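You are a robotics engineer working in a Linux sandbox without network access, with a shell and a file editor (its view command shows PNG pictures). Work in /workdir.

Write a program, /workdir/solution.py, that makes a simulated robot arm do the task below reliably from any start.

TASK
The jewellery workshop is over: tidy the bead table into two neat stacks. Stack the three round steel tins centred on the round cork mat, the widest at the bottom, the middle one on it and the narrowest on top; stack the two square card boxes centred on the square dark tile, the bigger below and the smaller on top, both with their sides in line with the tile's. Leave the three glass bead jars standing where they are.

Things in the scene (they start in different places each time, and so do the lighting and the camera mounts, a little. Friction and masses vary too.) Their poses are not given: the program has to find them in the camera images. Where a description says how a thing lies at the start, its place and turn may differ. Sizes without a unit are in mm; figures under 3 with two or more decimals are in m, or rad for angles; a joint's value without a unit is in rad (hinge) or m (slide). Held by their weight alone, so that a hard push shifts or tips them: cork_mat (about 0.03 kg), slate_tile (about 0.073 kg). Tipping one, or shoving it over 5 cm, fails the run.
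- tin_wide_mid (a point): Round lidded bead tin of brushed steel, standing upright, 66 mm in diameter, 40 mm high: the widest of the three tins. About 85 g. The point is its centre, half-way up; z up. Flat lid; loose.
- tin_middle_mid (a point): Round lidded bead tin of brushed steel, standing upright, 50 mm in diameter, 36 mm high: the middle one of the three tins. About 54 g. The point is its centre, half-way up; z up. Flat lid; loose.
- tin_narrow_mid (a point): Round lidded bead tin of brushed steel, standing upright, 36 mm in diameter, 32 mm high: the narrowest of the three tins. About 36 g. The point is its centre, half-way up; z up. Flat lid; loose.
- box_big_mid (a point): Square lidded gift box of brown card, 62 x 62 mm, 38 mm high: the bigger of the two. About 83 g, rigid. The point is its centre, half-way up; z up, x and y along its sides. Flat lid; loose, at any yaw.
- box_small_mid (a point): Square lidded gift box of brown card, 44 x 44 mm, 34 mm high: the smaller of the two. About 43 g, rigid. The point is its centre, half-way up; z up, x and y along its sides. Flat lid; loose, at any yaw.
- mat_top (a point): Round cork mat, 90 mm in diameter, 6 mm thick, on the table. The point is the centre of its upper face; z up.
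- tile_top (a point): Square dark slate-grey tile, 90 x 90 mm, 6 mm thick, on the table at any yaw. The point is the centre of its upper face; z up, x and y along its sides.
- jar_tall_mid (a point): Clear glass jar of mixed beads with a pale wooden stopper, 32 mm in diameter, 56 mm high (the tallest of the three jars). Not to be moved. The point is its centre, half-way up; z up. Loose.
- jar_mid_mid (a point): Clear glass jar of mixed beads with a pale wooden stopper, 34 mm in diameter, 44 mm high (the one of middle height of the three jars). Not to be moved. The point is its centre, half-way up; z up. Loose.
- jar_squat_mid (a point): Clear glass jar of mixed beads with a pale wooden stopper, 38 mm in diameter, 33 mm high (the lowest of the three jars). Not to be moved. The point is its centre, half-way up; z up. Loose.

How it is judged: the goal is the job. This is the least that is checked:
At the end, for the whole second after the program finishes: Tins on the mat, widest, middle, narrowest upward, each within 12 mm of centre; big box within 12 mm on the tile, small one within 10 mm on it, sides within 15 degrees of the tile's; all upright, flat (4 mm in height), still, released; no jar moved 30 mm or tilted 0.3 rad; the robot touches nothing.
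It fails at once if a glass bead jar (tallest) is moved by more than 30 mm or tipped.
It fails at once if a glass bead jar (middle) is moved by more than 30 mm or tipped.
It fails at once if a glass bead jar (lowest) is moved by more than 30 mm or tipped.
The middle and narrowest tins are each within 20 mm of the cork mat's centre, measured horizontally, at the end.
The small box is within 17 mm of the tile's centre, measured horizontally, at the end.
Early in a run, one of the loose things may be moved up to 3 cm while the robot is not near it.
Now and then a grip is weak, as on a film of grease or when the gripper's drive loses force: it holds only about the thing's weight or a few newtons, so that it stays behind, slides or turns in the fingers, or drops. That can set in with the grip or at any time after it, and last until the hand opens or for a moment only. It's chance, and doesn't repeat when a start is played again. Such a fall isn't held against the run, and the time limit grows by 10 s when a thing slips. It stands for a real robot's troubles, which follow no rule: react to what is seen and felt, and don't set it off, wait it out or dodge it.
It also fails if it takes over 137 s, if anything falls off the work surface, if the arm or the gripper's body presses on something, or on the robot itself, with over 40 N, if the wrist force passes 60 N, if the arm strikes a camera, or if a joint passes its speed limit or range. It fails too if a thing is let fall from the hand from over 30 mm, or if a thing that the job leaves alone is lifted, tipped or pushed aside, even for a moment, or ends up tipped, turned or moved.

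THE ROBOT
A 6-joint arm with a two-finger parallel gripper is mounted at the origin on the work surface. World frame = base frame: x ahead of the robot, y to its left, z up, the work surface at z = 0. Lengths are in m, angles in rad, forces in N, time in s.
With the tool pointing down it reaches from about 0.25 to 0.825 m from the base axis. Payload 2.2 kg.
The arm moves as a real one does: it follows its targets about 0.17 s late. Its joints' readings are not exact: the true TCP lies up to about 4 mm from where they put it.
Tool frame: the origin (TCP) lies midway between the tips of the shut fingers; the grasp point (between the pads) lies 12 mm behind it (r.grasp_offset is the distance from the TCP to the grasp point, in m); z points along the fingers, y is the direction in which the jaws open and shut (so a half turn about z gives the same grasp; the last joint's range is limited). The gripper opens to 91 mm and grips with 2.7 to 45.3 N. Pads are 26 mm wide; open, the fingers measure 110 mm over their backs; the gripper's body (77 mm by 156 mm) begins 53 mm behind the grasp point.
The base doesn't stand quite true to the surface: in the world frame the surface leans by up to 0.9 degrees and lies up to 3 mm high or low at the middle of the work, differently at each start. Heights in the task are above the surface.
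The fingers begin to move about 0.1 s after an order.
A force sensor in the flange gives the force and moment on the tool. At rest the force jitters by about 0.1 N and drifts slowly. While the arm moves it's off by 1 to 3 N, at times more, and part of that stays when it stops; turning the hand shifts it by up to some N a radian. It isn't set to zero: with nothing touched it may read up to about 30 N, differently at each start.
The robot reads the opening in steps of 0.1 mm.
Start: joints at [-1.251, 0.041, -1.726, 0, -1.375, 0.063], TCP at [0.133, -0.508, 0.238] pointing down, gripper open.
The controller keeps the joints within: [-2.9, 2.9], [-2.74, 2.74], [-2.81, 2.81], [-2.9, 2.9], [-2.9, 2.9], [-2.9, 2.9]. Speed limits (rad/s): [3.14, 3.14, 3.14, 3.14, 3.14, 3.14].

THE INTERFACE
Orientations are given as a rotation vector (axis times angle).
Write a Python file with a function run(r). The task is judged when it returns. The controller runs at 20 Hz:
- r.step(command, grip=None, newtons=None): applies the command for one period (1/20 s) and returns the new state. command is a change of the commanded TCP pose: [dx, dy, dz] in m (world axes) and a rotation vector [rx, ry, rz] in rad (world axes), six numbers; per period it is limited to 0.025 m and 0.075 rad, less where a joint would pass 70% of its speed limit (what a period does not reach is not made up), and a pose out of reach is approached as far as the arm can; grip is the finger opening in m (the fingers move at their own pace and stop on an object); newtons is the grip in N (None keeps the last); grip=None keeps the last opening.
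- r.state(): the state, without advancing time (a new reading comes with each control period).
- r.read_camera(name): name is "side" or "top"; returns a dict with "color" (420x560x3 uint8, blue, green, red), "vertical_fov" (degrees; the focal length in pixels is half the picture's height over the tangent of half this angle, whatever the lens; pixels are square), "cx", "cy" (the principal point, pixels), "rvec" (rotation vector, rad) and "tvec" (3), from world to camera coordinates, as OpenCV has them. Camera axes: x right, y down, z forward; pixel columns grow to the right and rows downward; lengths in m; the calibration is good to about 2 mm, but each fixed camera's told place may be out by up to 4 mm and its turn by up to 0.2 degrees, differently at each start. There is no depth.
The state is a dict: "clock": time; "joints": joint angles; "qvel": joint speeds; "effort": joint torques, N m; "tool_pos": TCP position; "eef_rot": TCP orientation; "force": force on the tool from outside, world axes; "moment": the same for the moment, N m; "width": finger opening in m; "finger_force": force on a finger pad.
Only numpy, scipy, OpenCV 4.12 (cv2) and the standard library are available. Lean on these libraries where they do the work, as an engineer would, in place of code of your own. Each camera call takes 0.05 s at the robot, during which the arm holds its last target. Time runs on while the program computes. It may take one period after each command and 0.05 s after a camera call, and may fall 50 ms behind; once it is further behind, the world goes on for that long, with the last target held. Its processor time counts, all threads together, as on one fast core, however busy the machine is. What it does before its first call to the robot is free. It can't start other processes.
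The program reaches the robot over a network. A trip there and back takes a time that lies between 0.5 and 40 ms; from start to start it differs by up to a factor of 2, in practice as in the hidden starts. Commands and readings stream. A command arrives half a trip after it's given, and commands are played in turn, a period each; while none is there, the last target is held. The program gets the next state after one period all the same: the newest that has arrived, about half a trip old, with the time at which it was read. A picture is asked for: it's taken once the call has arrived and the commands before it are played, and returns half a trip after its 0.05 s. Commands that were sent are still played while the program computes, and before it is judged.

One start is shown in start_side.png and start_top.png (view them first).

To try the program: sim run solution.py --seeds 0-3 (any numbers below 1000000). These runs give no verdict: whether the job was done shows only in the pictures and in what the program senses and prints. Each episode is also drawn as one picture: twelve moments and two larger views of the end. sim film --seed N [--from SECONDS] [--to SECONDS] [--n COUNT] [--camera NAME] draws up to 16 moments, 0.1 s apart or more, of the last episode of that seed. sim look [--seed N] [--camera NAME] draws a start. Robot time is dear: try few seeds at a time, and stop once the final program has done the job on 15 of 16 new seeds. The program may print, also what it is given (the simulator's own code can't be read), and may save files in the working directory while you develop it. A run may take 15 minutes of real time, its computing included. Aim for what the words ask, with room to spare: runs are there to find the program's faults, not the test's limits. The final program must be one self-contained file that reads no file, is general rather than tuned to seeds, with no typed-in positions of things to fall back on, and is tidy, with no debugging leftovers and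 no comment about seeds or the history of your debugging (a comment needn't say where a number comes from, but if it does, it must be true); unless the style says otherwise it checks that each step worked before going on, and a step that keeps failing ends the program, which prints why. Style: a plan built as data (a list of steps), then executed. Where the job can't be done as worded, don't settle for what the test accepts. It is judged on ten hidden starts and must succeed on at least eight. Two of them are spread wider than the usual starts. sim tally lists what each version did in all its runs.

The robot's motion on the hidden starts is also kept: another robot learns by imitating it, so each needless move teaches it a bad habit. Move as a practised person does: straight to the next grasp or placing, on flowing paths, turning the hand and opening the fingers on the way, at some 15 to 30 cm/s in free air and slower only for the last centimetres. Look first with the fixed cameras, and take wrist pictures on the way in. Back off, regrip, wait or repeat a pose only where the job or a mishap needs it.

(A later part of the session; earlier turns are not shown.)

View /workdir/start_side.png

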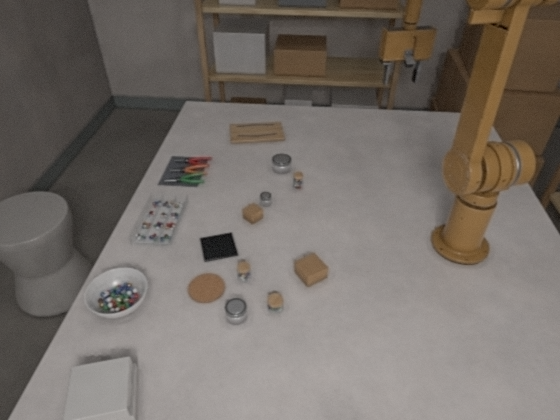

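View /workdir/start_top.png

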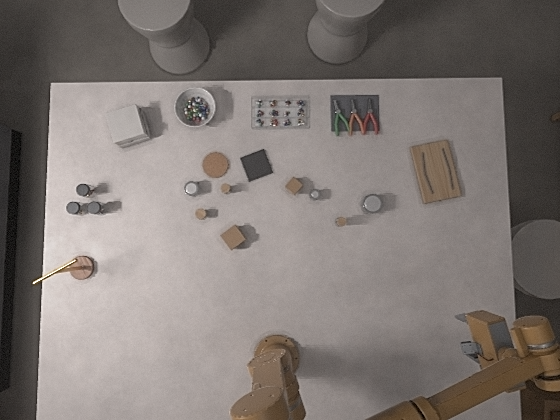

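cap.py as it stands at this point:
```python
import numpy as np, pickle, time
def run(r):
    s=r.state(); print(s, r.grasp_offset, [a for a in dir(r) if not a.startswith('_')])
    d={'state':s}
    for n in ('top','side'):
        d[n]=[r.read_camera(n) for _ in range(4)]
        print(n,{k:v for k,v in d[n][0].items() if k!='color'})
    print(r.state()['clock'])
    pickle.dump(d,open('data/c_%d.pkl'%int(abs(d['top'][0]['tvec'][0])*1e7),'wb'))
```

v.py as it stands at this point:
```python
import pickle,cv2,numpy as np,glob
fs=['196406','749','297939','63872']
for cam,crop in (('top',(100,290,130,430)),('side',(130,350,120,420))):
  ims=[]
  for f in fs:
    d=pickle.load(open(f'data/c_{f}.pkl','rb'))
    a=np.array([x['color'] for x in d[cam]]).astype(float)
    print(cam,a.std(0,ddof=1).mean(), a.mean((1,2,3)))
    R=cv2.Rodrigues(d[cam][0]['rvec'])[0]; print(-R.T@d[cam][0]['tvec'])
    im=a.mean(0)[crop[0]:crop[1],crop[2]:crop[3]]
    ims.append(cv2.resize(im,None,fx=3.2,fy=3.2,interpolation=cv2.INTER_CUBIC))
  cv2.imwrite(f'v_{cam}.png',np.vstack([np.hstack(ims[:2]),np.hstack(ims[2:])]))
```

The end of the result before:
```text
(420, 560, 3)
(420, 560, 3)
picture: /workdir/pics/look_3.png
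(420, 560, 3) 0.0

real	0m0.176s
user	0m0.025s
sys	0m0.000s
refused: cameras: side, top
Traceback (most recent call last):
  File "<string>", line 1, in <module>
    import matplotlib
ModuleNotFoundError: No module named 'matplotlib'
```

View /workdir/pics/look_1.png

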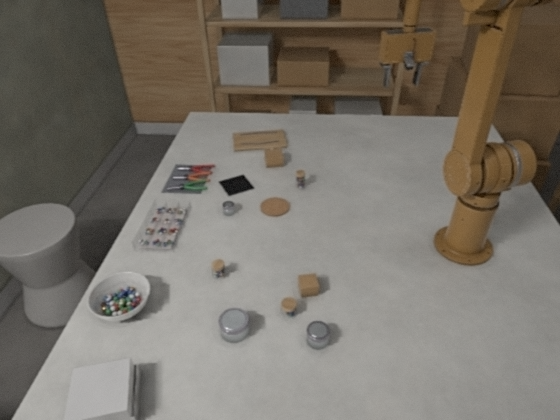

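```bash
cd /workdir; mkdir -p looks; for s in $(seq 0 119); do for c in top side; do p=$(sim look --seed $s --camera $c | awk '{print $2}'); mv $p looks/${c}_$s.png || break 2; done; done; python3 -c "
import cv2,numpy as np
ims=[cv2.imread(f'looks/top_{s}.png')[60:330,80:480] for s in range(4,34)]
cv2.imwrite('v_top.png',np.vstack([np.hstack(ims[i*5:i*5+5]) for i in range(6)]))
a=np.array([cv2.imread(f'looks/top_{s}.png') for s in range(120)]).astype(np.float32)
a/=np.median(a[:,150:300,150:400],axis=(1,2))[:,None,None]
cv2.imwrite('v_min.png',cv2.resize((a.min(0)*200).clip(0,255).astype(np.uint8),None,fx=2,fy=2))
"
```

View /workdir/v_top.png

View /workdir/v_min.png

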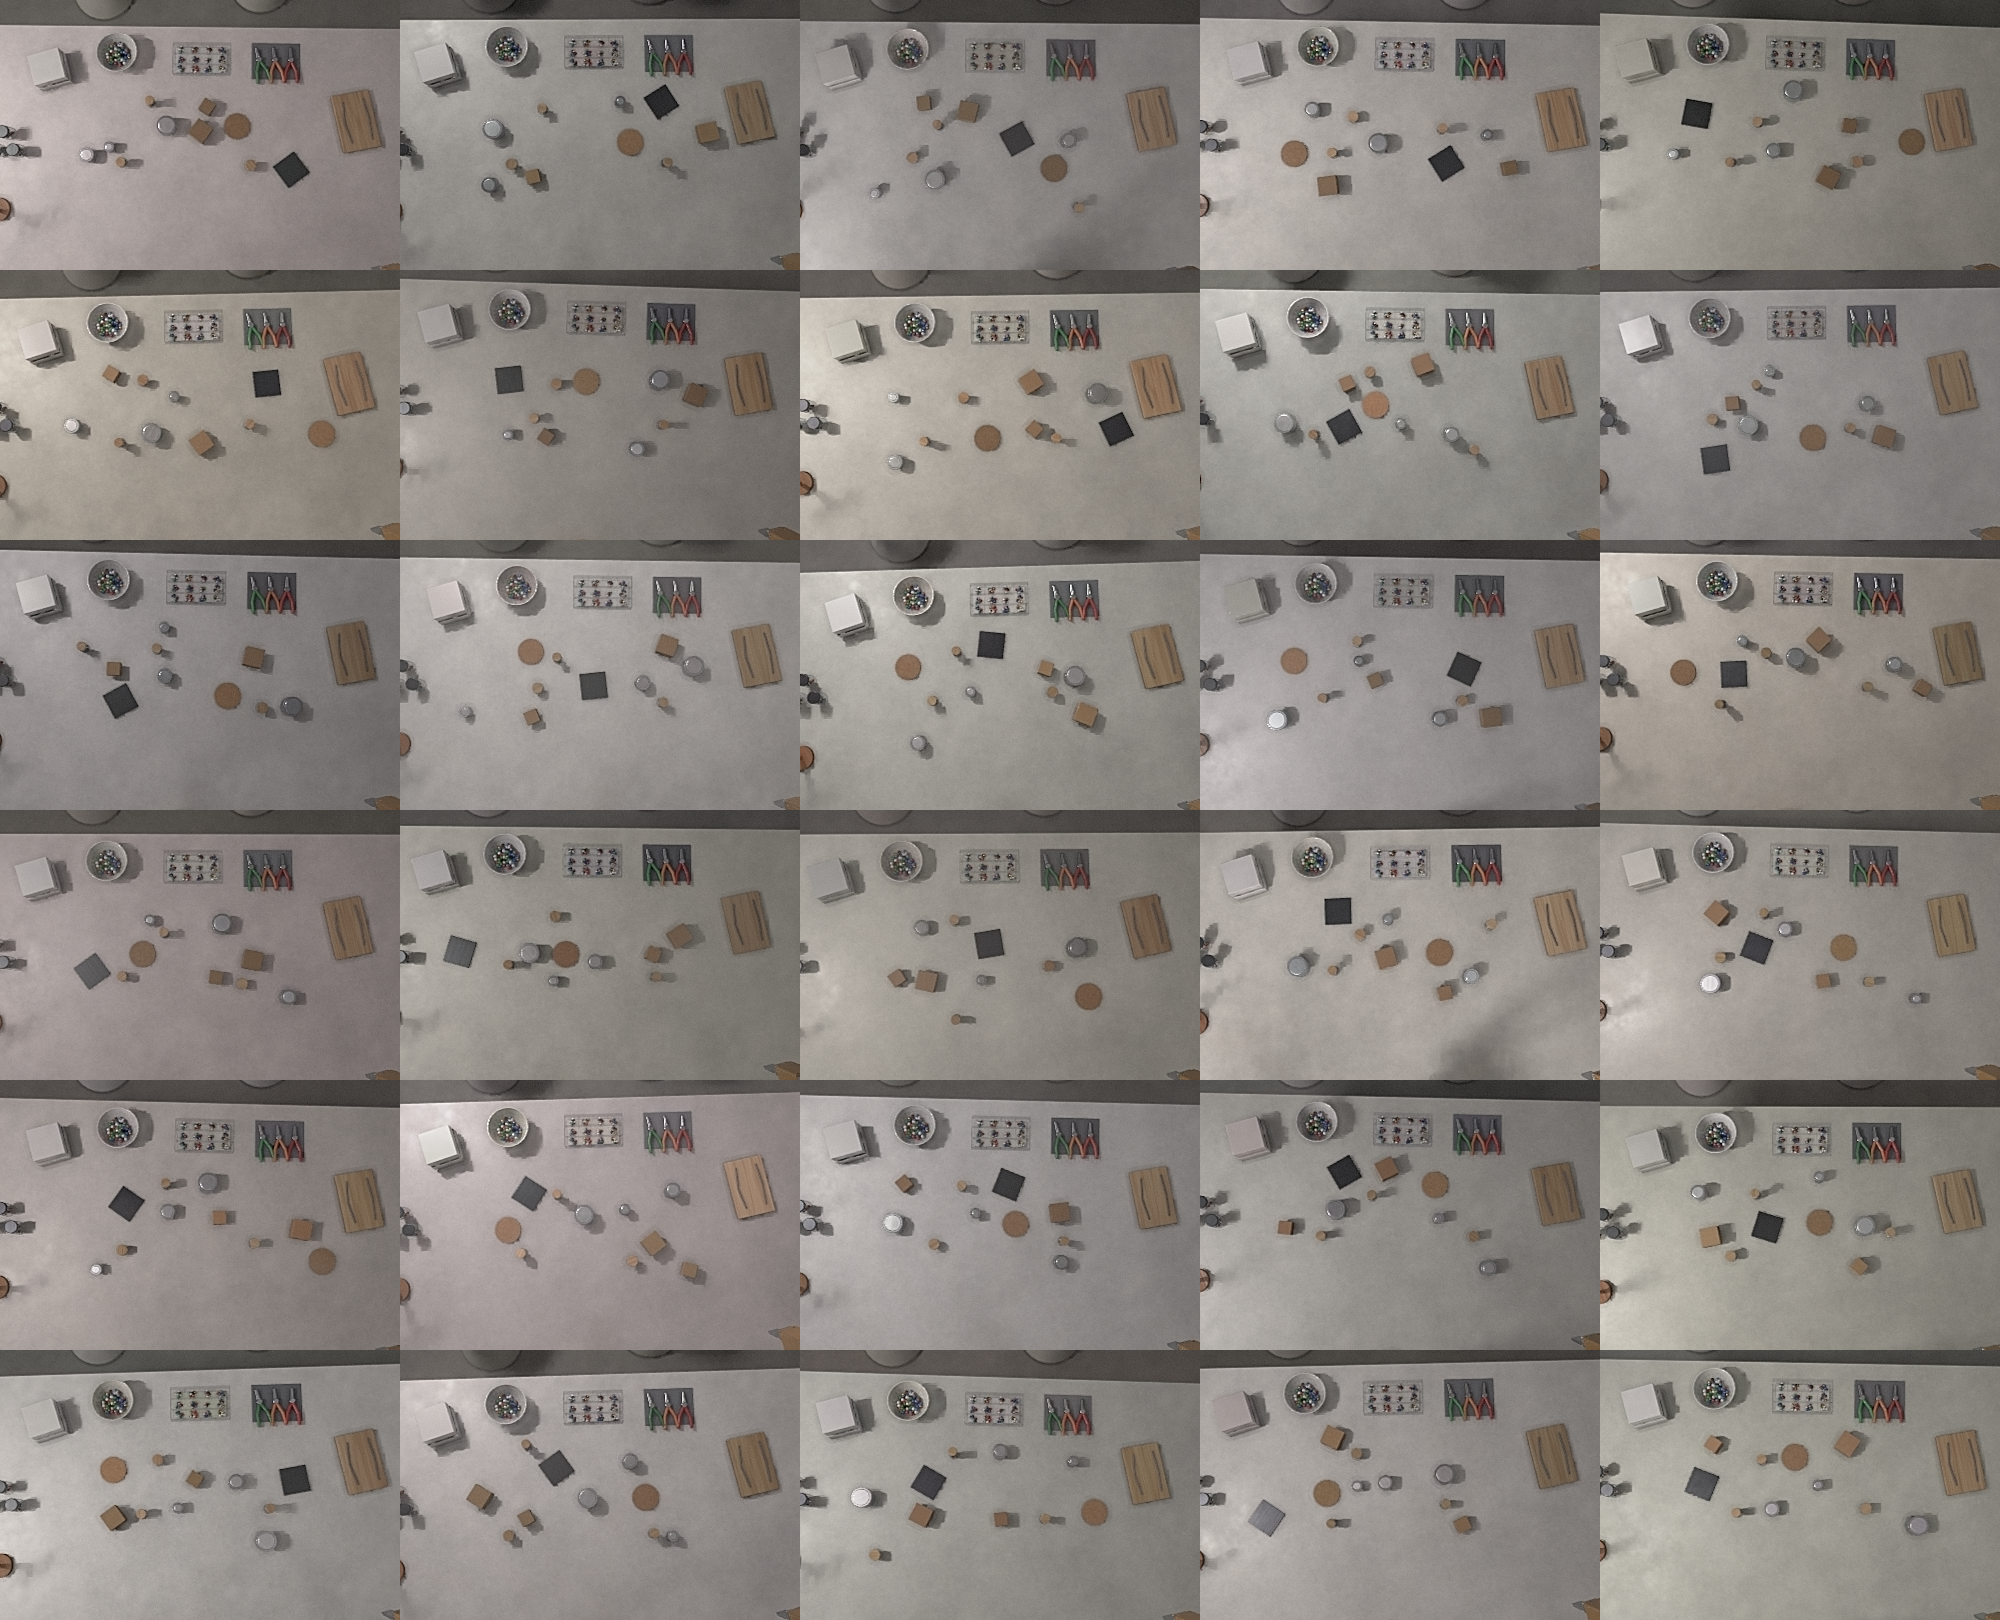

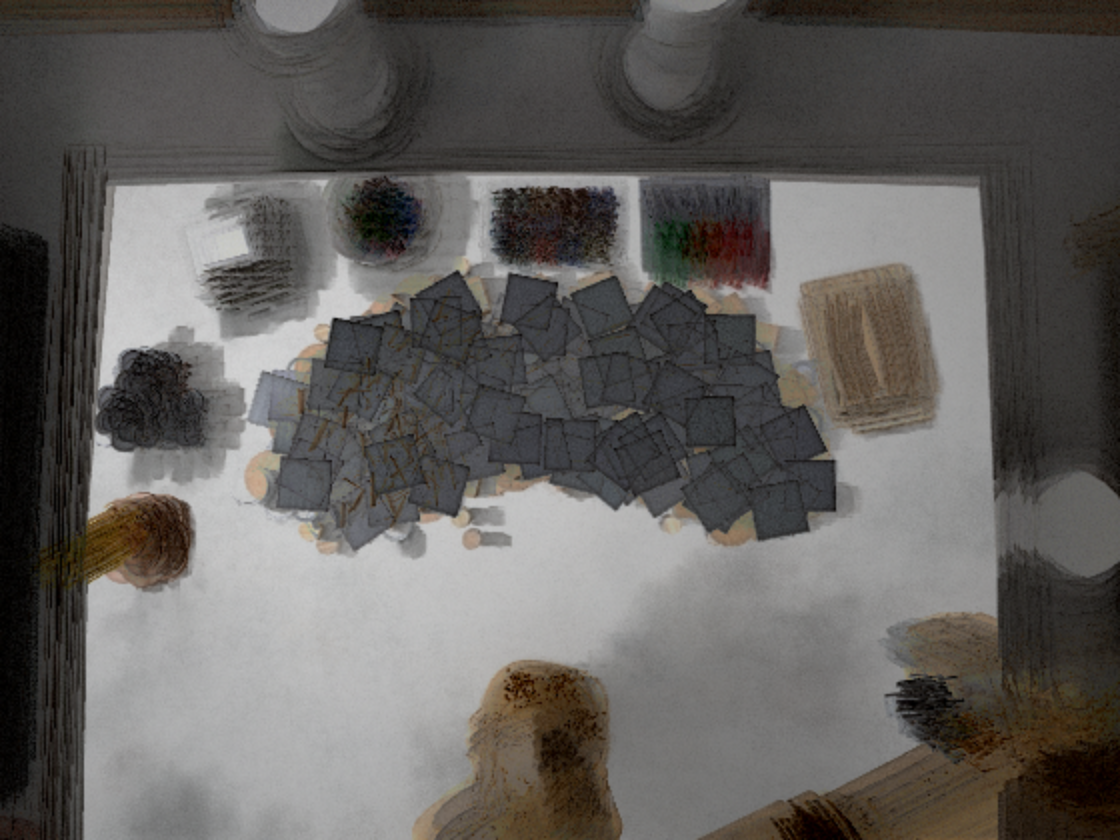

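```bash
cd /workdir; cat > v.py <<'E'
import cv2,numpy as np
def c(n,s,x,y,w=22,f=7):
    im=cv2.imread(f'looks/{n}_{s}.png'); x=int(x);y=int(y)
    return cv2.resize(im[y-w:y+w,x-w:x+w],(308,308),interpolation=cv2.INTER_NEAREST)
T=lambda s,x,y:c('top',s,130+x/3.2,100+y/3.2)
S=lambda s,x,y:c('side',s,120+x/3.2,130+y/3.2)
rows=[[T(0,600,335),T(0,232,232),T(0,568,172),T(1,677,415),T(3,872,475),T(0,795,318)],
[S(0,515,200),S(0,312,488),S(0,328,207),S(1,598,148),S(3,660,90),S(0,518,90)],
[T(2,225,307),T(2,733,301),T(2,782,487),T(1,143,277),T(0,250,352),T(0,407,422)],
[S(2,427,510),S(2,492,123),S(2,682,110),S(1,340,597),S(0,486,475),c('side',0,405,58,50)]]
cv2.imwrite('v.png',np.vstack([np.hstack(r) for r in rows]))
E
python3 v.py
```

View /workdir/v.png

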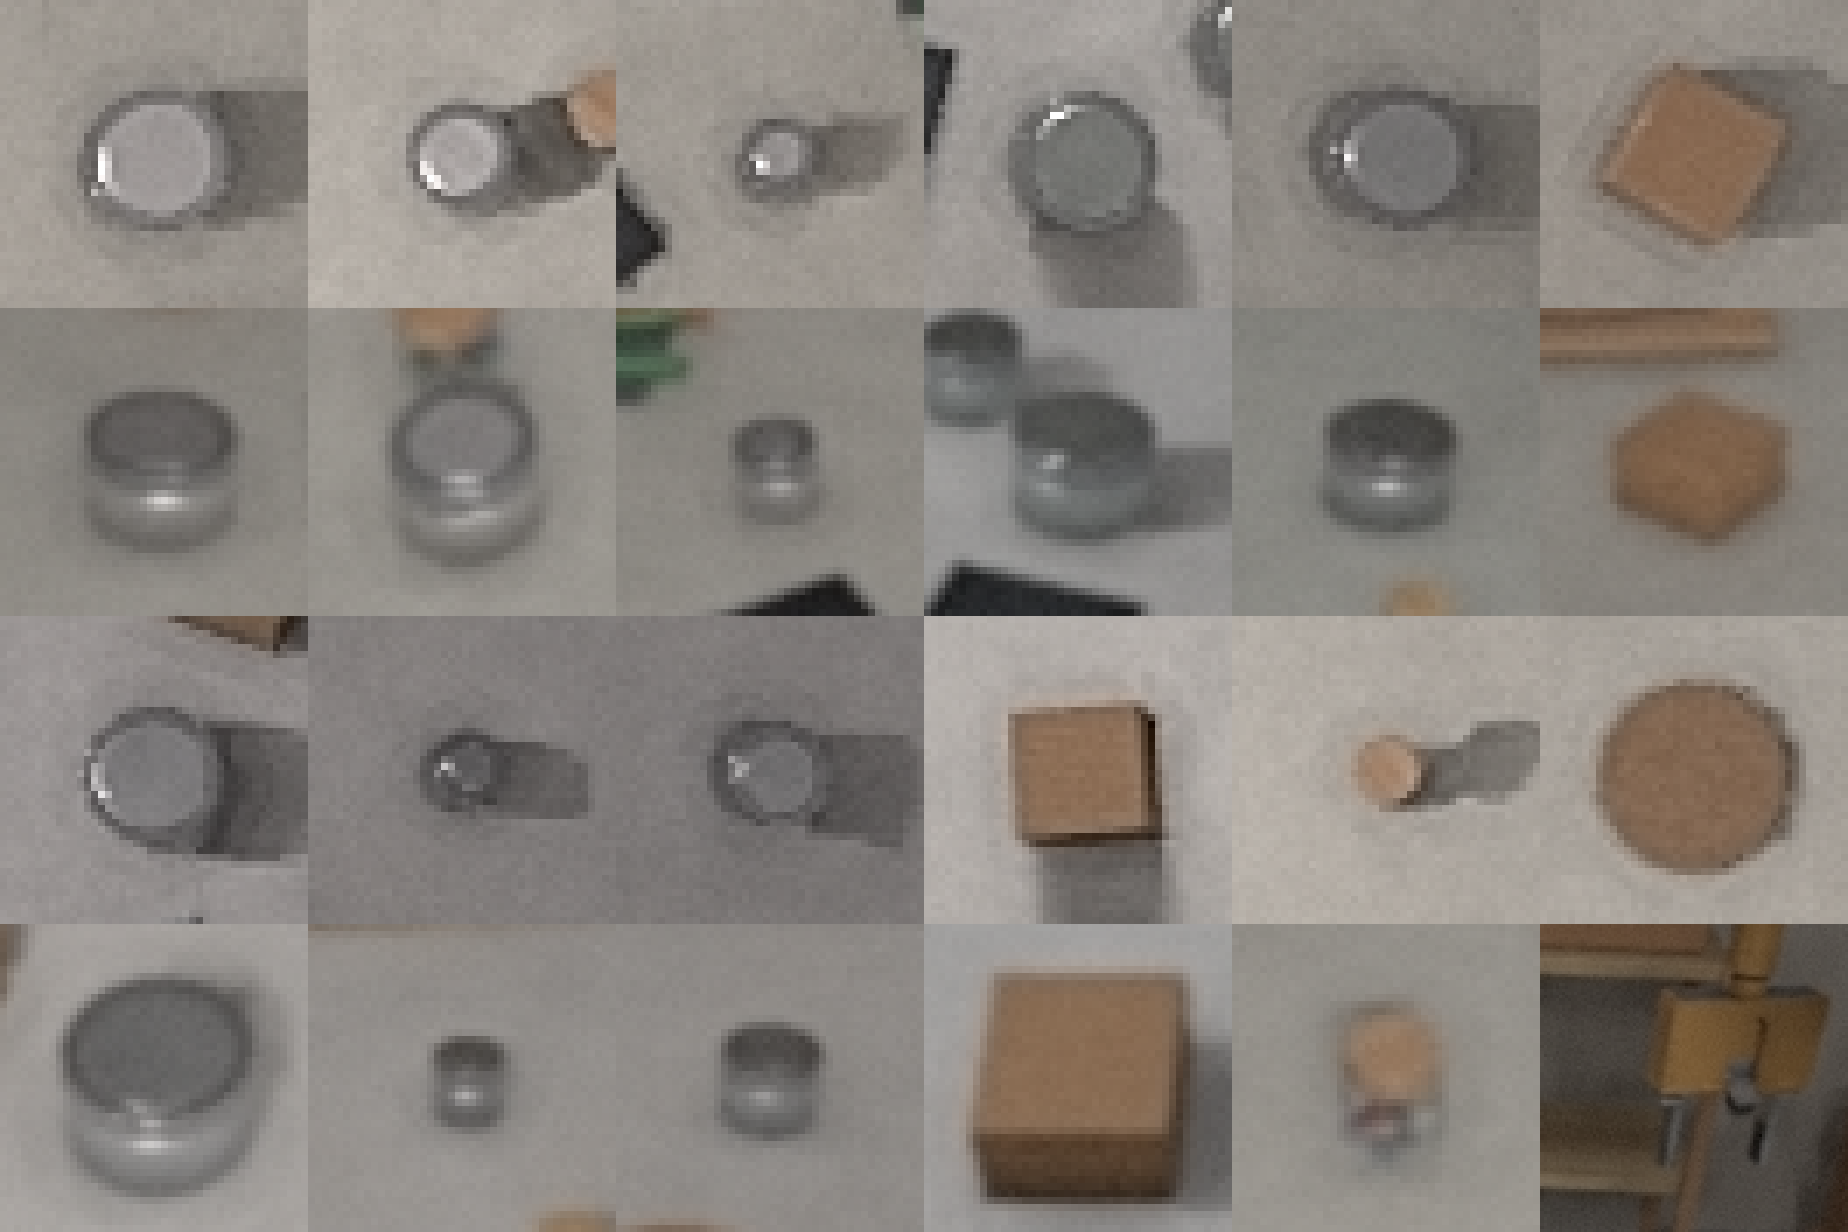

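```bash
cd /workdir; cat > reg.py <<'E'
import cv2,numpy as np,pickle
known={s:pickle.load(open(f'data/c_{f}.pkl','rb')) for s,f in enumerate(['196406','749','297939','63872'])}
sift=cv2.SIFT_create(contrastThreshold=0.01); out={}
def feat(im):
    g=cv2.resize(cv2.cvtColor(im,6),None,fx=2,fy=2,interpolation=cv2.INTER_CUBIC); k,d=sift.detectAndCompute(g,None)
    return (np.array([p.pt for p in k])-0.5)/2,d
for c in ('top','side'):
    refs=[]
    for s in known:
        p=known[s][c][0]; f=210/np.tan(np.radians(p['vertical_fov']/2)); K=np.array([[f,0,p['cx']],[0,f,p['cy']],[0,0,1]])
        R=cv2.Rodrigues(p['rvec'])[0]; C=-R.T@p['tvec']; uv,d=feat(p['color'])
        ray=np.c_[uv,np.ones(len(uv))]@np.linalg.inv(K).T@R; X=C+ray*((0.012-C[2])/ray[:,2:])
        ok=(X[:,0]>-0.1)&(X[:,0]<0.9)&(abs(X[:,1])<0.75)&~((X[:,0]<0.25)&(X[:,1]<-0.1))
        refs.append((X[ok],d[ok]))
    for s in range(120):
        im=cv2.imread(f'looks/{c}_{s}.png'); uv,d=feat(im); A=[];B=[]
        for i,(X,dr) in enumerate(refs):
            if i==s: continue
            for m,n in cv2.BFMatcher().knnMatch(dr,d,k=2):
                if m.distance<0.75*n.distance: A.append(X[m.queryIdx]);B.append(uv[m.trainIdx])
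        ok,rv,tv,inl=cv2.solvePnPRansac(np.array(A),np.array(B),K,None,p['rvec'].copy(),p['tvec'].copy(),True,500,1.0)
        q=dict(p,color=im,rvec=rv.ravel(),tvec=tv.ravel())
        if s in known:
            k=known[s][c][0];P=np.array([[.5,0,0],[.4,.4,0],[.4,-.4,0]])
            print(c,s,len(inl),(cv2.projectPoints(P,rv,tv,K,None)[0]-cv2.projectPoints(P,k['rvec'],k['tvec'],K,None)[0]).ravel().round(1)); q=k
        out.setdefault(s,{})[c]=q
pickle.dump(out,open('data/looks.pkl','wb'))
E
python3 reg.py
cat > vis.py <<'E'
from dataclasses import dataclass, field, replace

import cv2
import numpy as np
from scipy import ndimage
from scipy.optimize import least_squares
from scipy.spatial.transform import Rotation

QUARTER = np.pi / 2
CAMERAS = ("top", "side")


class Failure(Exception):
    """The job cannot go on; the message says why."""


def wrap(angle, period):
    """The equivalent of `angle` nearest to zero."""
    return (angle + period / 2) % period - period / 2


def turn(yaw):
    c, s = np.cos(yaw), np.sin(yaw)
    return np.array([[c, -s], [s, c]])


def rectangle(xy, yaw, length, width):
    return xy + (np.array([[1, 1], [-1, 1], [-1, -1], [1, -1]]) * [length / 2, width / 2]) @ turn(yaw).T


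def circle(xy, diameter):
    a = np.linspace(0, 2 * np.pi, 32, endpoint=False)
    return xy + diameter / 2 * np.c_[np.cos(a), np.sin(a)]


def prism(outline, low, high):
    """Corners of the upright solid over a flat outline."""
    return np.c_[np.tile(outline, (2, 1)), np.repeat([low, high], len(outline))]


# ---------------------------------------------------------------- the things

@dataclass(eq=False)
class Thing:
    name: str
    material: str
    square: bool
    size: float
    height: float
    xy: np.ndarray = field(default_factory=lambda: np.zeros(2))
    yaw: float = 0.0
    level: float = 0.0  # height of its underside above the table

    @property
    def top(self):
        return self.level + self.height

    @property
    def cue(self):
        """What sets it off from the table in a picture."""
        return "dark" if self.material in ("steel", "slate") else "brown"

    def outline(self):
        return rectangle(self.xy, self.yaw, self.size, self.size) if self.square else circle(self.xy, self.size)


CATALOGUE = (
    Thing("mat", "cork", False, 0.090, 0.006),
    Thing("tile", "slate", True, 0.090, 0.006),
    Thing("wide tin", "steel", False, 0.066, 0.040),
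    Thing("middle tin", "steel", False, 0.050, 0.036),
    Thing("narrow tin", "steel", False, 0.036, 0.032),
    Thing("big box", "card", True, 0.062, 0.038),
    Thing("small box", "card", True, 0.044, 0.034),
    Thing("tall jar", "glass", False, 0.032, 0.056),
    Thing("middle jar", "glass", False, 0.034, 0.044),
    Thing("squat jar", "glass", False, 0.038, 0.033),
)
STOPPER_HEIGHT = 0.008  # the only part of a jar that shows well


# ---------------------------------------------------------------- vision

class Camera:
    """Pinhole model; `error` is a small turn and shift of the told pose, in the camera's axes."""

    def __init__(self, picture, error=np.zeros(6)):
        self.focal = picture["color"].shape[0] / 2 / np.tan(np.radians(picture["vertical_fov"]) / 2)
        self.centre = np.array([picture["cx"], picture["cy"]])
        nudge = cv2.Rodrigues(np.array(error[:3]))[0]
        self.rot = nudge @ cv2.Rodrigues(np.array(picture["rvec"], float))[0]
        self.shift = nudge @ picture["tvec"] + error[3:]
        self.place = -self.rot.T @ self.shift

    def project(self, points):
        p = points @ self.rot.T + self.shift
        return self.centre + self.focal * p[..., :2] / p[..., 2:]

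    def unproject(self, pixels, z):
        rays = np.c_[(pixels - self.centre) / self.focal, np.ones(len(pixels))] @ self.rot
        return (self.place + rays * (z - self.place[2]) / rays[:, 2:])[:, :2]


def in_work_area(xy):
    radius = np.linalg.norm(xy, axis=-1)
    return (radius > 0.25) & (radius < 0.80) & (xy[..., 0] > 0.12)


class View:
    """One picture, reduced to the edges of brown and of dark patches."""

    def __init__(self, picture, camera):
        self.camera = camera
        image = picture["color"].astype(np.float32)
        rows, cols = image.shape[:2]
        table = np.median(image[rows // 3:3 * rows // 4:4, cols // 3:2 * cols // 3:4], axis=(0, 1))
        blue, _, red = (c / t for c, t in zip(cv2.split(cv2.GaussianBlur(image, (3, 3), 0.5)), table))
        cues = {"brown": (red - blue) / (0.5 + 0.5 * red), "dark": -red}
        self.edges = {name: cv2.merge([cv2.Sobel(cue, -1, 1, 0, scale=1 / 8), cv2.Sobel(cue, -1, 0, 1, scale=1 / 8)])
                      for name, cue in cues.items()}

    def silhouette(self, solid, count=40):
        """Evenly spaced pixels round a convex solid, and the inward normals there."""
        hull = cv2.convexHull(self.camera.project(solid).astype(np.float32))[:, 0]
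        sides = np.roll(hull, -1, axis=0) - hull
        lengths = np.linalg.norm(sides, axis=1)
        ends = np.cumsum(lengths)
        along = (np.arange(count) + 0.5) / count * ends[-1]
        i = np.searchsorted(ends, along)
        tangents = sides[i] / lengths[i, None]
        return hull[i] + tangents * (along - ends[i] + lengths[i])[:, None], tangents @ turn(QUARTER).T


def sample(image, pixels):
    return cv2.remap(image, pixels, None, cv2.INTER_LINEAR)


EDGE_SCALE = 0.04


class Scene:
    def __init__(self, pictures):
        self.plane = np.zeros(3)
        self.cameras = {name: Camera(pictures[name]) for name in CAMERAS}
        self.things = {}
        top, side = (View(pictures[name], self.cameras[name]) for name in CAMERAS)
        found = []
        for kind in CATALOGUE:
            for guess in self.candidates(kind, top):
                above, score_above = self.fit(guess, [top], 0.008, QUARTER / 6)
                aside, score_aside = self.fit(above, [side], 0.018, 0.05)
                mismatch = np.linalg.norm(above.xy - aside.xy)
                found.append((np.sqrt(max(score_above, 0) * max(score_aside, 0)) - 300 * mismatch ** 2, above, aside))
        pairs = []
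        self.dbg = {}
        found.sort(key=lambda f: -f[0])
        for score, above, aside in found:
            free = all(np.linalg.norm(above.xy - t.xy) > 0.45 * (above.size + t.size) for t in self.things.values())
            if free and above.name not in self.things:
                self.things[above.name] = above
                pairs.append((above, aside))
                self.dbg[above.name] = [score]
        for n, t in self.things.items():
            self.dbg[n].append(max([s for s, a, _ in found if a.name == n and all(np.linalg.norm(a.xy - t.xy) > 0.45 * (a.size + t.size) for t in self.things.values())] + [0]))
            self.dbg[n].append(max([s for s, a, _ in found if a.name != n and np.linalg.norm(a.xy - t.xy) < 0.45 * (a.size + t.size)] + [0]))
        self.pairs = pairs
        self.reconcile(pictures, [p for p in pairs if p[0].material != "glass"])

    def table(self, xy):
        """Height of the table in the world frame."""
        return self.plane[0] + (xy - [0.5, 0.0]) @ self.plane[1:]

    def solid(self, thing):
        z = self.table(thing.xy)
        return prism(thing.outline(), z + thing.level, z + thing.top)

    def candidates(self, kind, view, count=8):
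        edges = view.edges[kind.cue]
        edges = edges / (cv2.magnitude(*cv2.split(edges))[..., None] + EDGE_SCALE)
        yaws = np.arange(6) * QUARTER / 6 if kind.square else [0.0]
        responses = []
        for yaw in yaws:
            solid = self.solid(replace(kind, xy=view.camera.place[:2], yaw=yaw))
            pixels, normals = view.silhouette(solid, 120)
            cols, rows = np.rint(pixels - pixels.mean(axis=0) + 24).astype(int).T
            kernel = np.zeros((49, 49, 2), np.float32)
            np.add.at(kernel, (rows, cols), normals / len(normals))
            responses.append(sum(cv2.filter2D(edges[..., k], -1, kernel[..., k]) for k in (0, 1)))
        best = cv2.GaussianBlur(np.max(responses, axis=0), (0, 0), 1.0)
        rows, cols = np.nonzero((best == cv2.dilate(best, np.ones((11, 11)))) & (best > 0.08))
        places = view.camera.unproject(np.c_[cols, rows], kind.top - kind.height / 3)
        order = [i for i in np.argsort(-best[rows, cols]) if in_work_area(places[i])][:count]
        return [replace(kind, xy=places[i], yaw=yaws[np.argmax([r[rows[i], cols[i]] for r in responses])])
                for i in order]

    def match(self, thing, views, shifts):
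        if thing.material == "glass":
            thing = replace(thing, level=thing.top - STOPPER_HEIGHT, height=STOPPER_HEIGHT)
        solid = self.solid(thing)
        middle = solid.mean(axis=0)
        total = 0
        for view in views:
            pixels, normals = view.silhouette(solid)
            moves = view.camera.project(middle + np.c_[shifts, shifts @ self.plane[1:]]) - view.camera.project(middle)
            pixels = (pixels + moves[:, None]).astype(np.float32)
            gx, gy = cv2.split(sample(view.edges[thing.cue], pixels))
            nx, ny = normals.T.astype(np.float32)
            across = np.maximum(gx * nx + gy * ny - 0.7 * np.abs(gx * ny - gy * nx), 0)
            total = total + (across / (across + EDGE_SCALE)).mean(axis=1)
        return total / len(views)

    def fit(self, thing, views, reach, swing):
        for span, pitch, arc, arc_pitch in ((reach, 0.002, swing, 0.1), (0.002, 0.0005, min(swing, 0.06), 0.02)):
            ticks = np.arange(-round(span / pitch), round(span / pitch) + 1) * pitch
            shifts = np.stack(np.meshgrid(ticks, ticks), axis=-1).reshape(-1, 2)
            turns = round(arc / arc_pitch) if thing.square else 0
            yaws = thing.yaw + np.arange(-turns, turns + 1) * arc_pitch
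            scores = np.array([self.match(replace(thing, yaw=yaw), views, shifts) for yaw in yaws])
            i, j = np.unravel_index(scores.argmax(), scores.shape)
            thing = replace(thing, xy=thing.xy + shifts[j], yaw=yaws[i])
        return thing, scores[i, j]

    def reconcile(self, pictures, pairs):
        heights = np.array([above.height / 2 for above, _ in pairs])
        seen = [self.cameras[name].project(np.c_[[p[k].xy for p in pairs], heights]) for k, name in enumerate(CAMERAS)]
        spread = np.r_[[0.0015] * 3, [0.002] * 3, [0.0015] * 3, [0.002] * 3, 0.002, 0.008, 0.008]

        def misfit(x):
            errors = x[:15] * spread
            self.cameras = {name: Camera(pictures[name], errors[6 * k:6 * k + 6]) for k, name in enumerate(CAMERAS)}
            self.plane = errors[12:]
            xy = x[15:].reshape(-1, 2)
            points = np.c_[xy, self.table(xy) + heights]
            off = [self.cameras[name].project(points) - pixels for name, pixels in zip(CAMERAS, seen)]
            self.off = off
            return np.r_[np.ravel(off) / 0.25, x[:15]]

        x = least_squares(misfit, np.r_[np.zeros(15), np.ravel([p[0].xy for p in pairs])], method="lm", ftol=1e-3).x
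        misfit(x)
        self.x = x[:15]
        self.res = {p[0].name: np.r_[self.off[0][i], self.off[1][i]] for i, p in enumerate(pairs)}
        for (above, _), xy in zip(pairs, x[15:].reshape(-1, 2)):
            self.things[above.name] = replace(above, xy=xy)
E
cat > tv.py <<'E'
import pickle,time,sys,numpy as np,cv2
from vis import *
cv2.setNumThreads(1)
np.set_printoptions(precision=2,suppress=True,linewidth=160)
L=pickle.load(open('data/looks.pkl','rb')); S={}
t=time.process_time()
for s in L: S[s]=Scene(L[s])
print((time.process_time()-t)/len(L))
for k in CATALOGUE:
    d=np.array([S[s].dbg[k.name] for s in L]); xy=np.array([S[s].things[k.name].xy for s in L]); r=np.hypot(*xy.T); a=np.degrees(np.arctan2(xy[:,1],xy[:,0]))
    print(k.name,'score',np.percentile(d[:,0],[0,5,50]),d[:,0].argmin(),'other place',d[:,1].max().round(2),np.sort(d[:,0]-d[:,1])[:3],np.argsort(d[:,0]-d[:,1])[:3],'other kind',np.sort(d[:,0]-d[:,2])[:3],np.argsort(d[:,0]-d[:,2])[:3],np.array([r.min(),r.max(),a.min(),a.max()]))
    if k.material!='glass':
        e=np.array([S[s].res[k.name] for s in L]); print('     res',e.mean(0),e.std(0),abs(e).max(0),abs(e).argmax(0))
for s in range(4): print(S[s].x, np.array([(a.xy-b.xy)*1000 for a,b in S[s].pairs]).T)
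E
python3 tv.py
```

```text
top 0 36 [-1.7 -0.  -1.  -1.5 -1.4  1.5]
top 1 21 [-1.2  2.5  2.8  3.2 -5.   0.1]
top 2 66 [-0.1 -1.5 -4.6 -1.   2.4 -0.9]
top 3 124 [0.9 1.3 0.6 1.4 1.7 1.5]
side 0 59 [-1.7 -0.  -6.7 -0.7  0.8 -1.5]
side 1 17 [ -73.7 -169.5 -107.  -300.3 -111.3  -95.6]
side 2 69 [-0.2  2.1  4.1  4.2 -2.   2.9]
side 3 55 [ 2.2 -0.9  1.5  0.   2.4 -1.4]
0.5635495184083333
mat score [-0.24  0.25  0.56] 79 other place 0.38 [-0.24  0.02  0.05] [ 79 114  78] other kind [-0.24 -0.03 -0.03] [79  8 86] [  0.42   0.8  -45.57  66.69]
     res [ 0.29  0.13 -0.11  0.27] [0.65 0.6  0.52 0.76] [1.93 2.94 2.83 2.2 ] [ 11 114 114  86]
tile score [0.22 0.35 0.78] 109 other place 0.35 [0.08 0.1  0.11] [113  34  74] other kind [0.02 0.11 0.12] [109  34  67] [  0.42   0.71 -50.78  46.31]
     res [ 0.18  0.15 -0.15  0.13] [0.75 0.73 0.57 0.84] [2.59 2.33 2.01 2.54] [77  7  7 36]
wide tin score [0.06 0.18 0.32] 109 other place 0.34 [0.   0.   0.01] [113  17  26] other kind [-0.3  -0.15 -0.13] [113  38  71] [  0.43   0.8  -52.69  50.9 ]
     res [-0.3  -0.27  0.26 -0.27] [0.87 0.91 0.78 1.  ] [3.32 2.49 2.26 3.19] [113 106 116 113]
middle tin score [-0.24  0.09  0.33] 6 other place 0.4 [-0.24 -0.24  0.  ] [ 6 14 74] other kind [-0.31 -0.27 -0.25] [22 57 18] [  0.43   0.8  -50.09  51.65]
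     res [-0.51 -0.28  0.26 -0.49] [1.02 1.04 0.82 1.07] [3.06 4.   3.   3.  ] [ 77  30  30 112]
narrow tin score [0.04 0.15 0.34] 67 other place 0.42 [0.   0.   0.01] [74 94 67] other kind [-0.15 -0.14 -0.12] [ 91 114  58] [  0.4    0.8  -35.6   48.49]
     res [-0.41 -0.14  0.15 -0.32] [1.28 1.02 0.76 1.28] [4.09 3.67 2.37 3.99] [86 12 12 86]
big box score [-0.03  0.18  0.48] 21 other place 0.33 [-0.03 -0.01  0.  ] [21 86 78] other kind [-0.26 -0.22 -0.13] [ 34  21 106] [  0.43   0.79 -51.01  39.71]
     res [ 0.28  0.15 -0.15  0.27] [0.77 0.64 0.55 0.83] [3.43 1.63 1.8  2.68] [ 74 119 116  74]
small box score [-0.24  0.09  0.46] 74 other place 0.29 [-0.24 -0.24  0.  ] [119  74  30] other kind [-0.24 -0.24 -0.18] [119  74  30] [  0.4    0.76 -79.2   67.42]
     res [ 0.45  0.31 -0.26  0.34] [0.87 0.65 0.51 0.85] [2.95 2.62 1.76 2.79] [56 30 30  7]
tall jar score [0.02 0.08 0.49] 95 other place 0.53 [0.   0.   0.02] [  4 111  80] other kind [-0.29 -0.26 -0.25] [ 80  87 113] [  0.4    0.8  -79.45  50.06]
middle jar score [0.01 0.11 0.48] 99 other place 0.43 [0.01 0.02 0.02] [99 64 12] other kind [-0.26 -0.23 -0.14] [23 99 51] [  0.36   0.79 -78.46  42.02]
squat jar score [0.09 0.15 0.47] 69 other place 0.44 [0.01 0.03 0.04] [84 30 41] other kind [-0.36 -0.26 -0.25] [92 56 85] [  0.44   0.8  -44.27  40.04]
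[ 0.38 -0.21  0.31  0.36 -0.81  0.51  0.01  0.52 -0.2   0.8   0.21 -0.43 -0.32 -1.79  1.92] [[  6.5   5.5   6.    4.5   5.    7.    4.5   2.    1.5   9. ]
 [ -0.5   1.    7.    2.5  -6.5  -2.5  -7.5  -7.   -8.  -10. ]]
[-0.55 -0.3   0.3  -0.41  0.77 -0.59  0.39 -0.9  -0.2  -0.77 -0.11  0.54  0.27  0.72 -1.78] [[ -2.   -3.   -3.   -4.5  -3.   -4.   -4.   -1.5  -6.  -20. ]
 [  6.    2.5   5.    1.    1.    2.5   8.  -12.5  11.   -5. ]]
[-0.23  0.72  0.45  0.65  0.57  0.21 -0.69 -1.05 -0.11 -0.63  0.83 -0.07 -0.84  2.65 -0.66] [[ -1.5  -2.5  -0.5  -2.   -1.   -1.5  -1.   -9.  -12.   -3. ]
 [ -3.5 -11.   -1.   -6.5  -6.   -6.  -13.  -12.5 -19.5 -16. ]]
[-0.15  0.09  0.68  0.44  0.18 -0.1  -0.32 -0.76 -0.33 -0.22  0.92  0.17 -0.75  0.62 -0.71] [[  1.    0.    1.5  -1.    1.    1.5   1.5  -5.   -7.   -5. ]
 [ -3.   -4.   -7.   -2.   -0.5  -4.  -11.  -19.   -8.   -7. ]]
```

```bash
cd /workdir; cat > cap.py <<'E'
import pickle
def run(r):
    d={n:[r.read_camera(n)] for n in ('top','side')}
    pickle.dump(d,open('data/c_%d.pkl'%int(abs(d['top'][0]['tvec'][0])*1e7),'wb'))
E
sim run cap.py --seeds 4-35 | grep -v peaks | tail -3
cat > mk.py <<'E'
import pickle,glob,cv2,numpy as np
T=np.array([cv2.imread(f'looks/top_{s}.png')[::4,::4] for s in range(120)]).astype(np.float32);o={}
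for f in glob.glob('data/c_*.pkl'):
    d=pickle.load(open(f,'rb')); s=int(np.abs(T-d['top'][0]['color'][::4,::4]).mean((1,2,3)).argmin()); o[s]={c:d[c][0] for c in('top','side')}
pickle.dump(dict(sorted(o.items())),open('data/looks.pkl','wb'));print(len(o))
E
python3 mk.py; python3 tv.py
```

```text
seed 34: ran (1.41 s)
seed 35: ran (1.41 s)
32 run
36
0.6168151355
mat score [0.52 0.55 0.59] 10 other place 0.26 [0.32 0.33 0.33] [10 33 34] other kind [0.19 0.19 0.19] [ 8 11  6] [  0.43   0.69 -45.45  40.44]
     res [ 0.32 -0.01 -0.03  0.37] [0.47 0.43 0.31 0.48] [2.13 1.87 1.11 1.76] [17 17 17 17]
tile score [0.72 0.78 0.83] 34 other place 0.39 [0.44 0.44 0.47] [35 34 15] other kind [0.39 0.4  0.41] [ 0 24 13] [  0.45   0.71 -40.9   43.52]
     res [ 0.48  0.07 -0.08  0.46] [0.74 0.37 0.28 0.67] [3.5  1.33 0.92 2.99] [24 14 14 24]
wide tin score [0.2  0.27 0.34] 28 other place 0.39 [0.   0.01 0.01] [26  7  1] other kind [-0.07 -0.05  0.  ] [ 2 28 12] [  0.43   0.8  -52.69  44.06]
     res [-0.55 -0.05  0.09 -0.47] [1.08 0.88 0.66 1.08] [5.02 2.43 1.82 3.43] [17 35 35 17]
middle tin score [-0.24  0.02  0.34] 14 other place 0.38 [-0.24 -0.11  0.  ] [14  4 22] other kind [-0.24 -0.23 -0.14] [14  6 30] [  0.44   0.74 -47.25  51.22]
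     res [-0.72 -0.15  0.17 -0.83] [1.15 0.93 0.64 1.02] [3.28 3.   2.02 2.79] [ 4 14  6 32]
narrow tin score [0.23 0.24 0.35] 2 other place 0.47 [0.01 0.02 0.03] [34 22  9] other kind [-0.07 -0.01 -0.01] [28  5  1] [  0.38   0.79 -51.19  43.43]
     res [-0.58 -0.18  0.18 -0.51] [1.14 0.98 0.78 1.18] [3.4  3.1  2.4  3.01] [ 4 14 14 32]
big box score [0.43 0.46 0.52] 10 other place 0.33 [0.16 0.17 0.18] [34 10 21] other kind [0.06 0.09 0.09] [15 22  5] [  0.43   0.72 -37.81  33.96]
     res [ 0.44  0.13 -0.14  0.47] [0.62 0.33 0.27 0.7 ] [2.96 0.9  0.85 2.37] [28 14 14 28]
small box score [-0.24  0.47  0.51] 17 other place 0.29 [-0.24  0.19  0.22] [17 21 22] other kind [-0.24  0.07  0.09] [17 21 10] [  0.42   0.73 -43.74  67.47]
     res [ 0.54  0.18 -0.15  0.49] [0.64 0.49 0.3  0.53] [2.89 2.26 1.03 1.69] [17 17 17 24]
tall jar score [0.12 0.3  0.53] 18 other place 0.53 [0.   0.07 0.07] [17 15 18] other kind [-0.15 -0.11 -0.03] [ 9 15 10] [  0.34   0.72 -78.91  29.95]
middle jar score [0.44 0.47 0.52] 33 other place 0.41 [0.12 0.25 0.29] [17 28 10] other kind [0.   0.   0.01] [17 34 25] [  0.44   0.69 -42.89  42.02]
squat jar score [0.24 0.38 0.53] 17 other place 0.28 [0.01 0.24 0.26] [17 24 32] other kind [-0.13 -0.11 -0.01] [24 32 16] [  0.4    0.79 -29.81  47.48]
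[ 0.38 -0.21  0.31  0.36 -0.81  0.51  0.01  0.52 -0.2   0.8   0.21 -0.43 -0.32 -1.79  1.92] [[  6.5   5.5   6.    4.5   5.    7.    4.5   2.    1.5   9. ]
 [ -0.5   1.    7.    2.5  -6.5  -2.5  -7.5  -7.   -8.  -10. ]]
[-0.55 -0.3   0.3  -0.41  0.77 -0.59  0.39 -0.9  -0.2  -0.77 -0.11  0.54  0.27  0.72 -1.78] [[ -2.   -3.   -3.   -4.5  -3.   -4.   -4.   -1.5  -6.  -20. ]
 [  6.    2.5   5.    1.    1.    2.5   8.  -12.5  11.   -5. ]]
[-0.23  0.72  0.45  0.65  0.57  0.21 -0.69 -1.05 -0.11 -0.63  0.83 -0.07 -0.84  2.65 -0.66] [[ -1.5  -2.5  -0.5  -2.   -1.   -1.5  -1.   -9.  -12.   -3. ]
 [ -3.5 -11.   -1.   -6.5  -6.   -6.  -13.  -12.5 -19.5 -16. ]]
[-0.15  0.09  0.68  0.44  0.18 -0.1  -0.32 -0.76 -0.33 -0.22  0.92  0.17 -0.75  0.62 -0.71] [[  1.    0.    1.5  -1.    1.    1.5   1.5  -5.   -7.   -5. ]
 [ -3.   -4.   -7.   -2.   -0.5  -4.  -11.  -19.   -8.   -7. ]]
```

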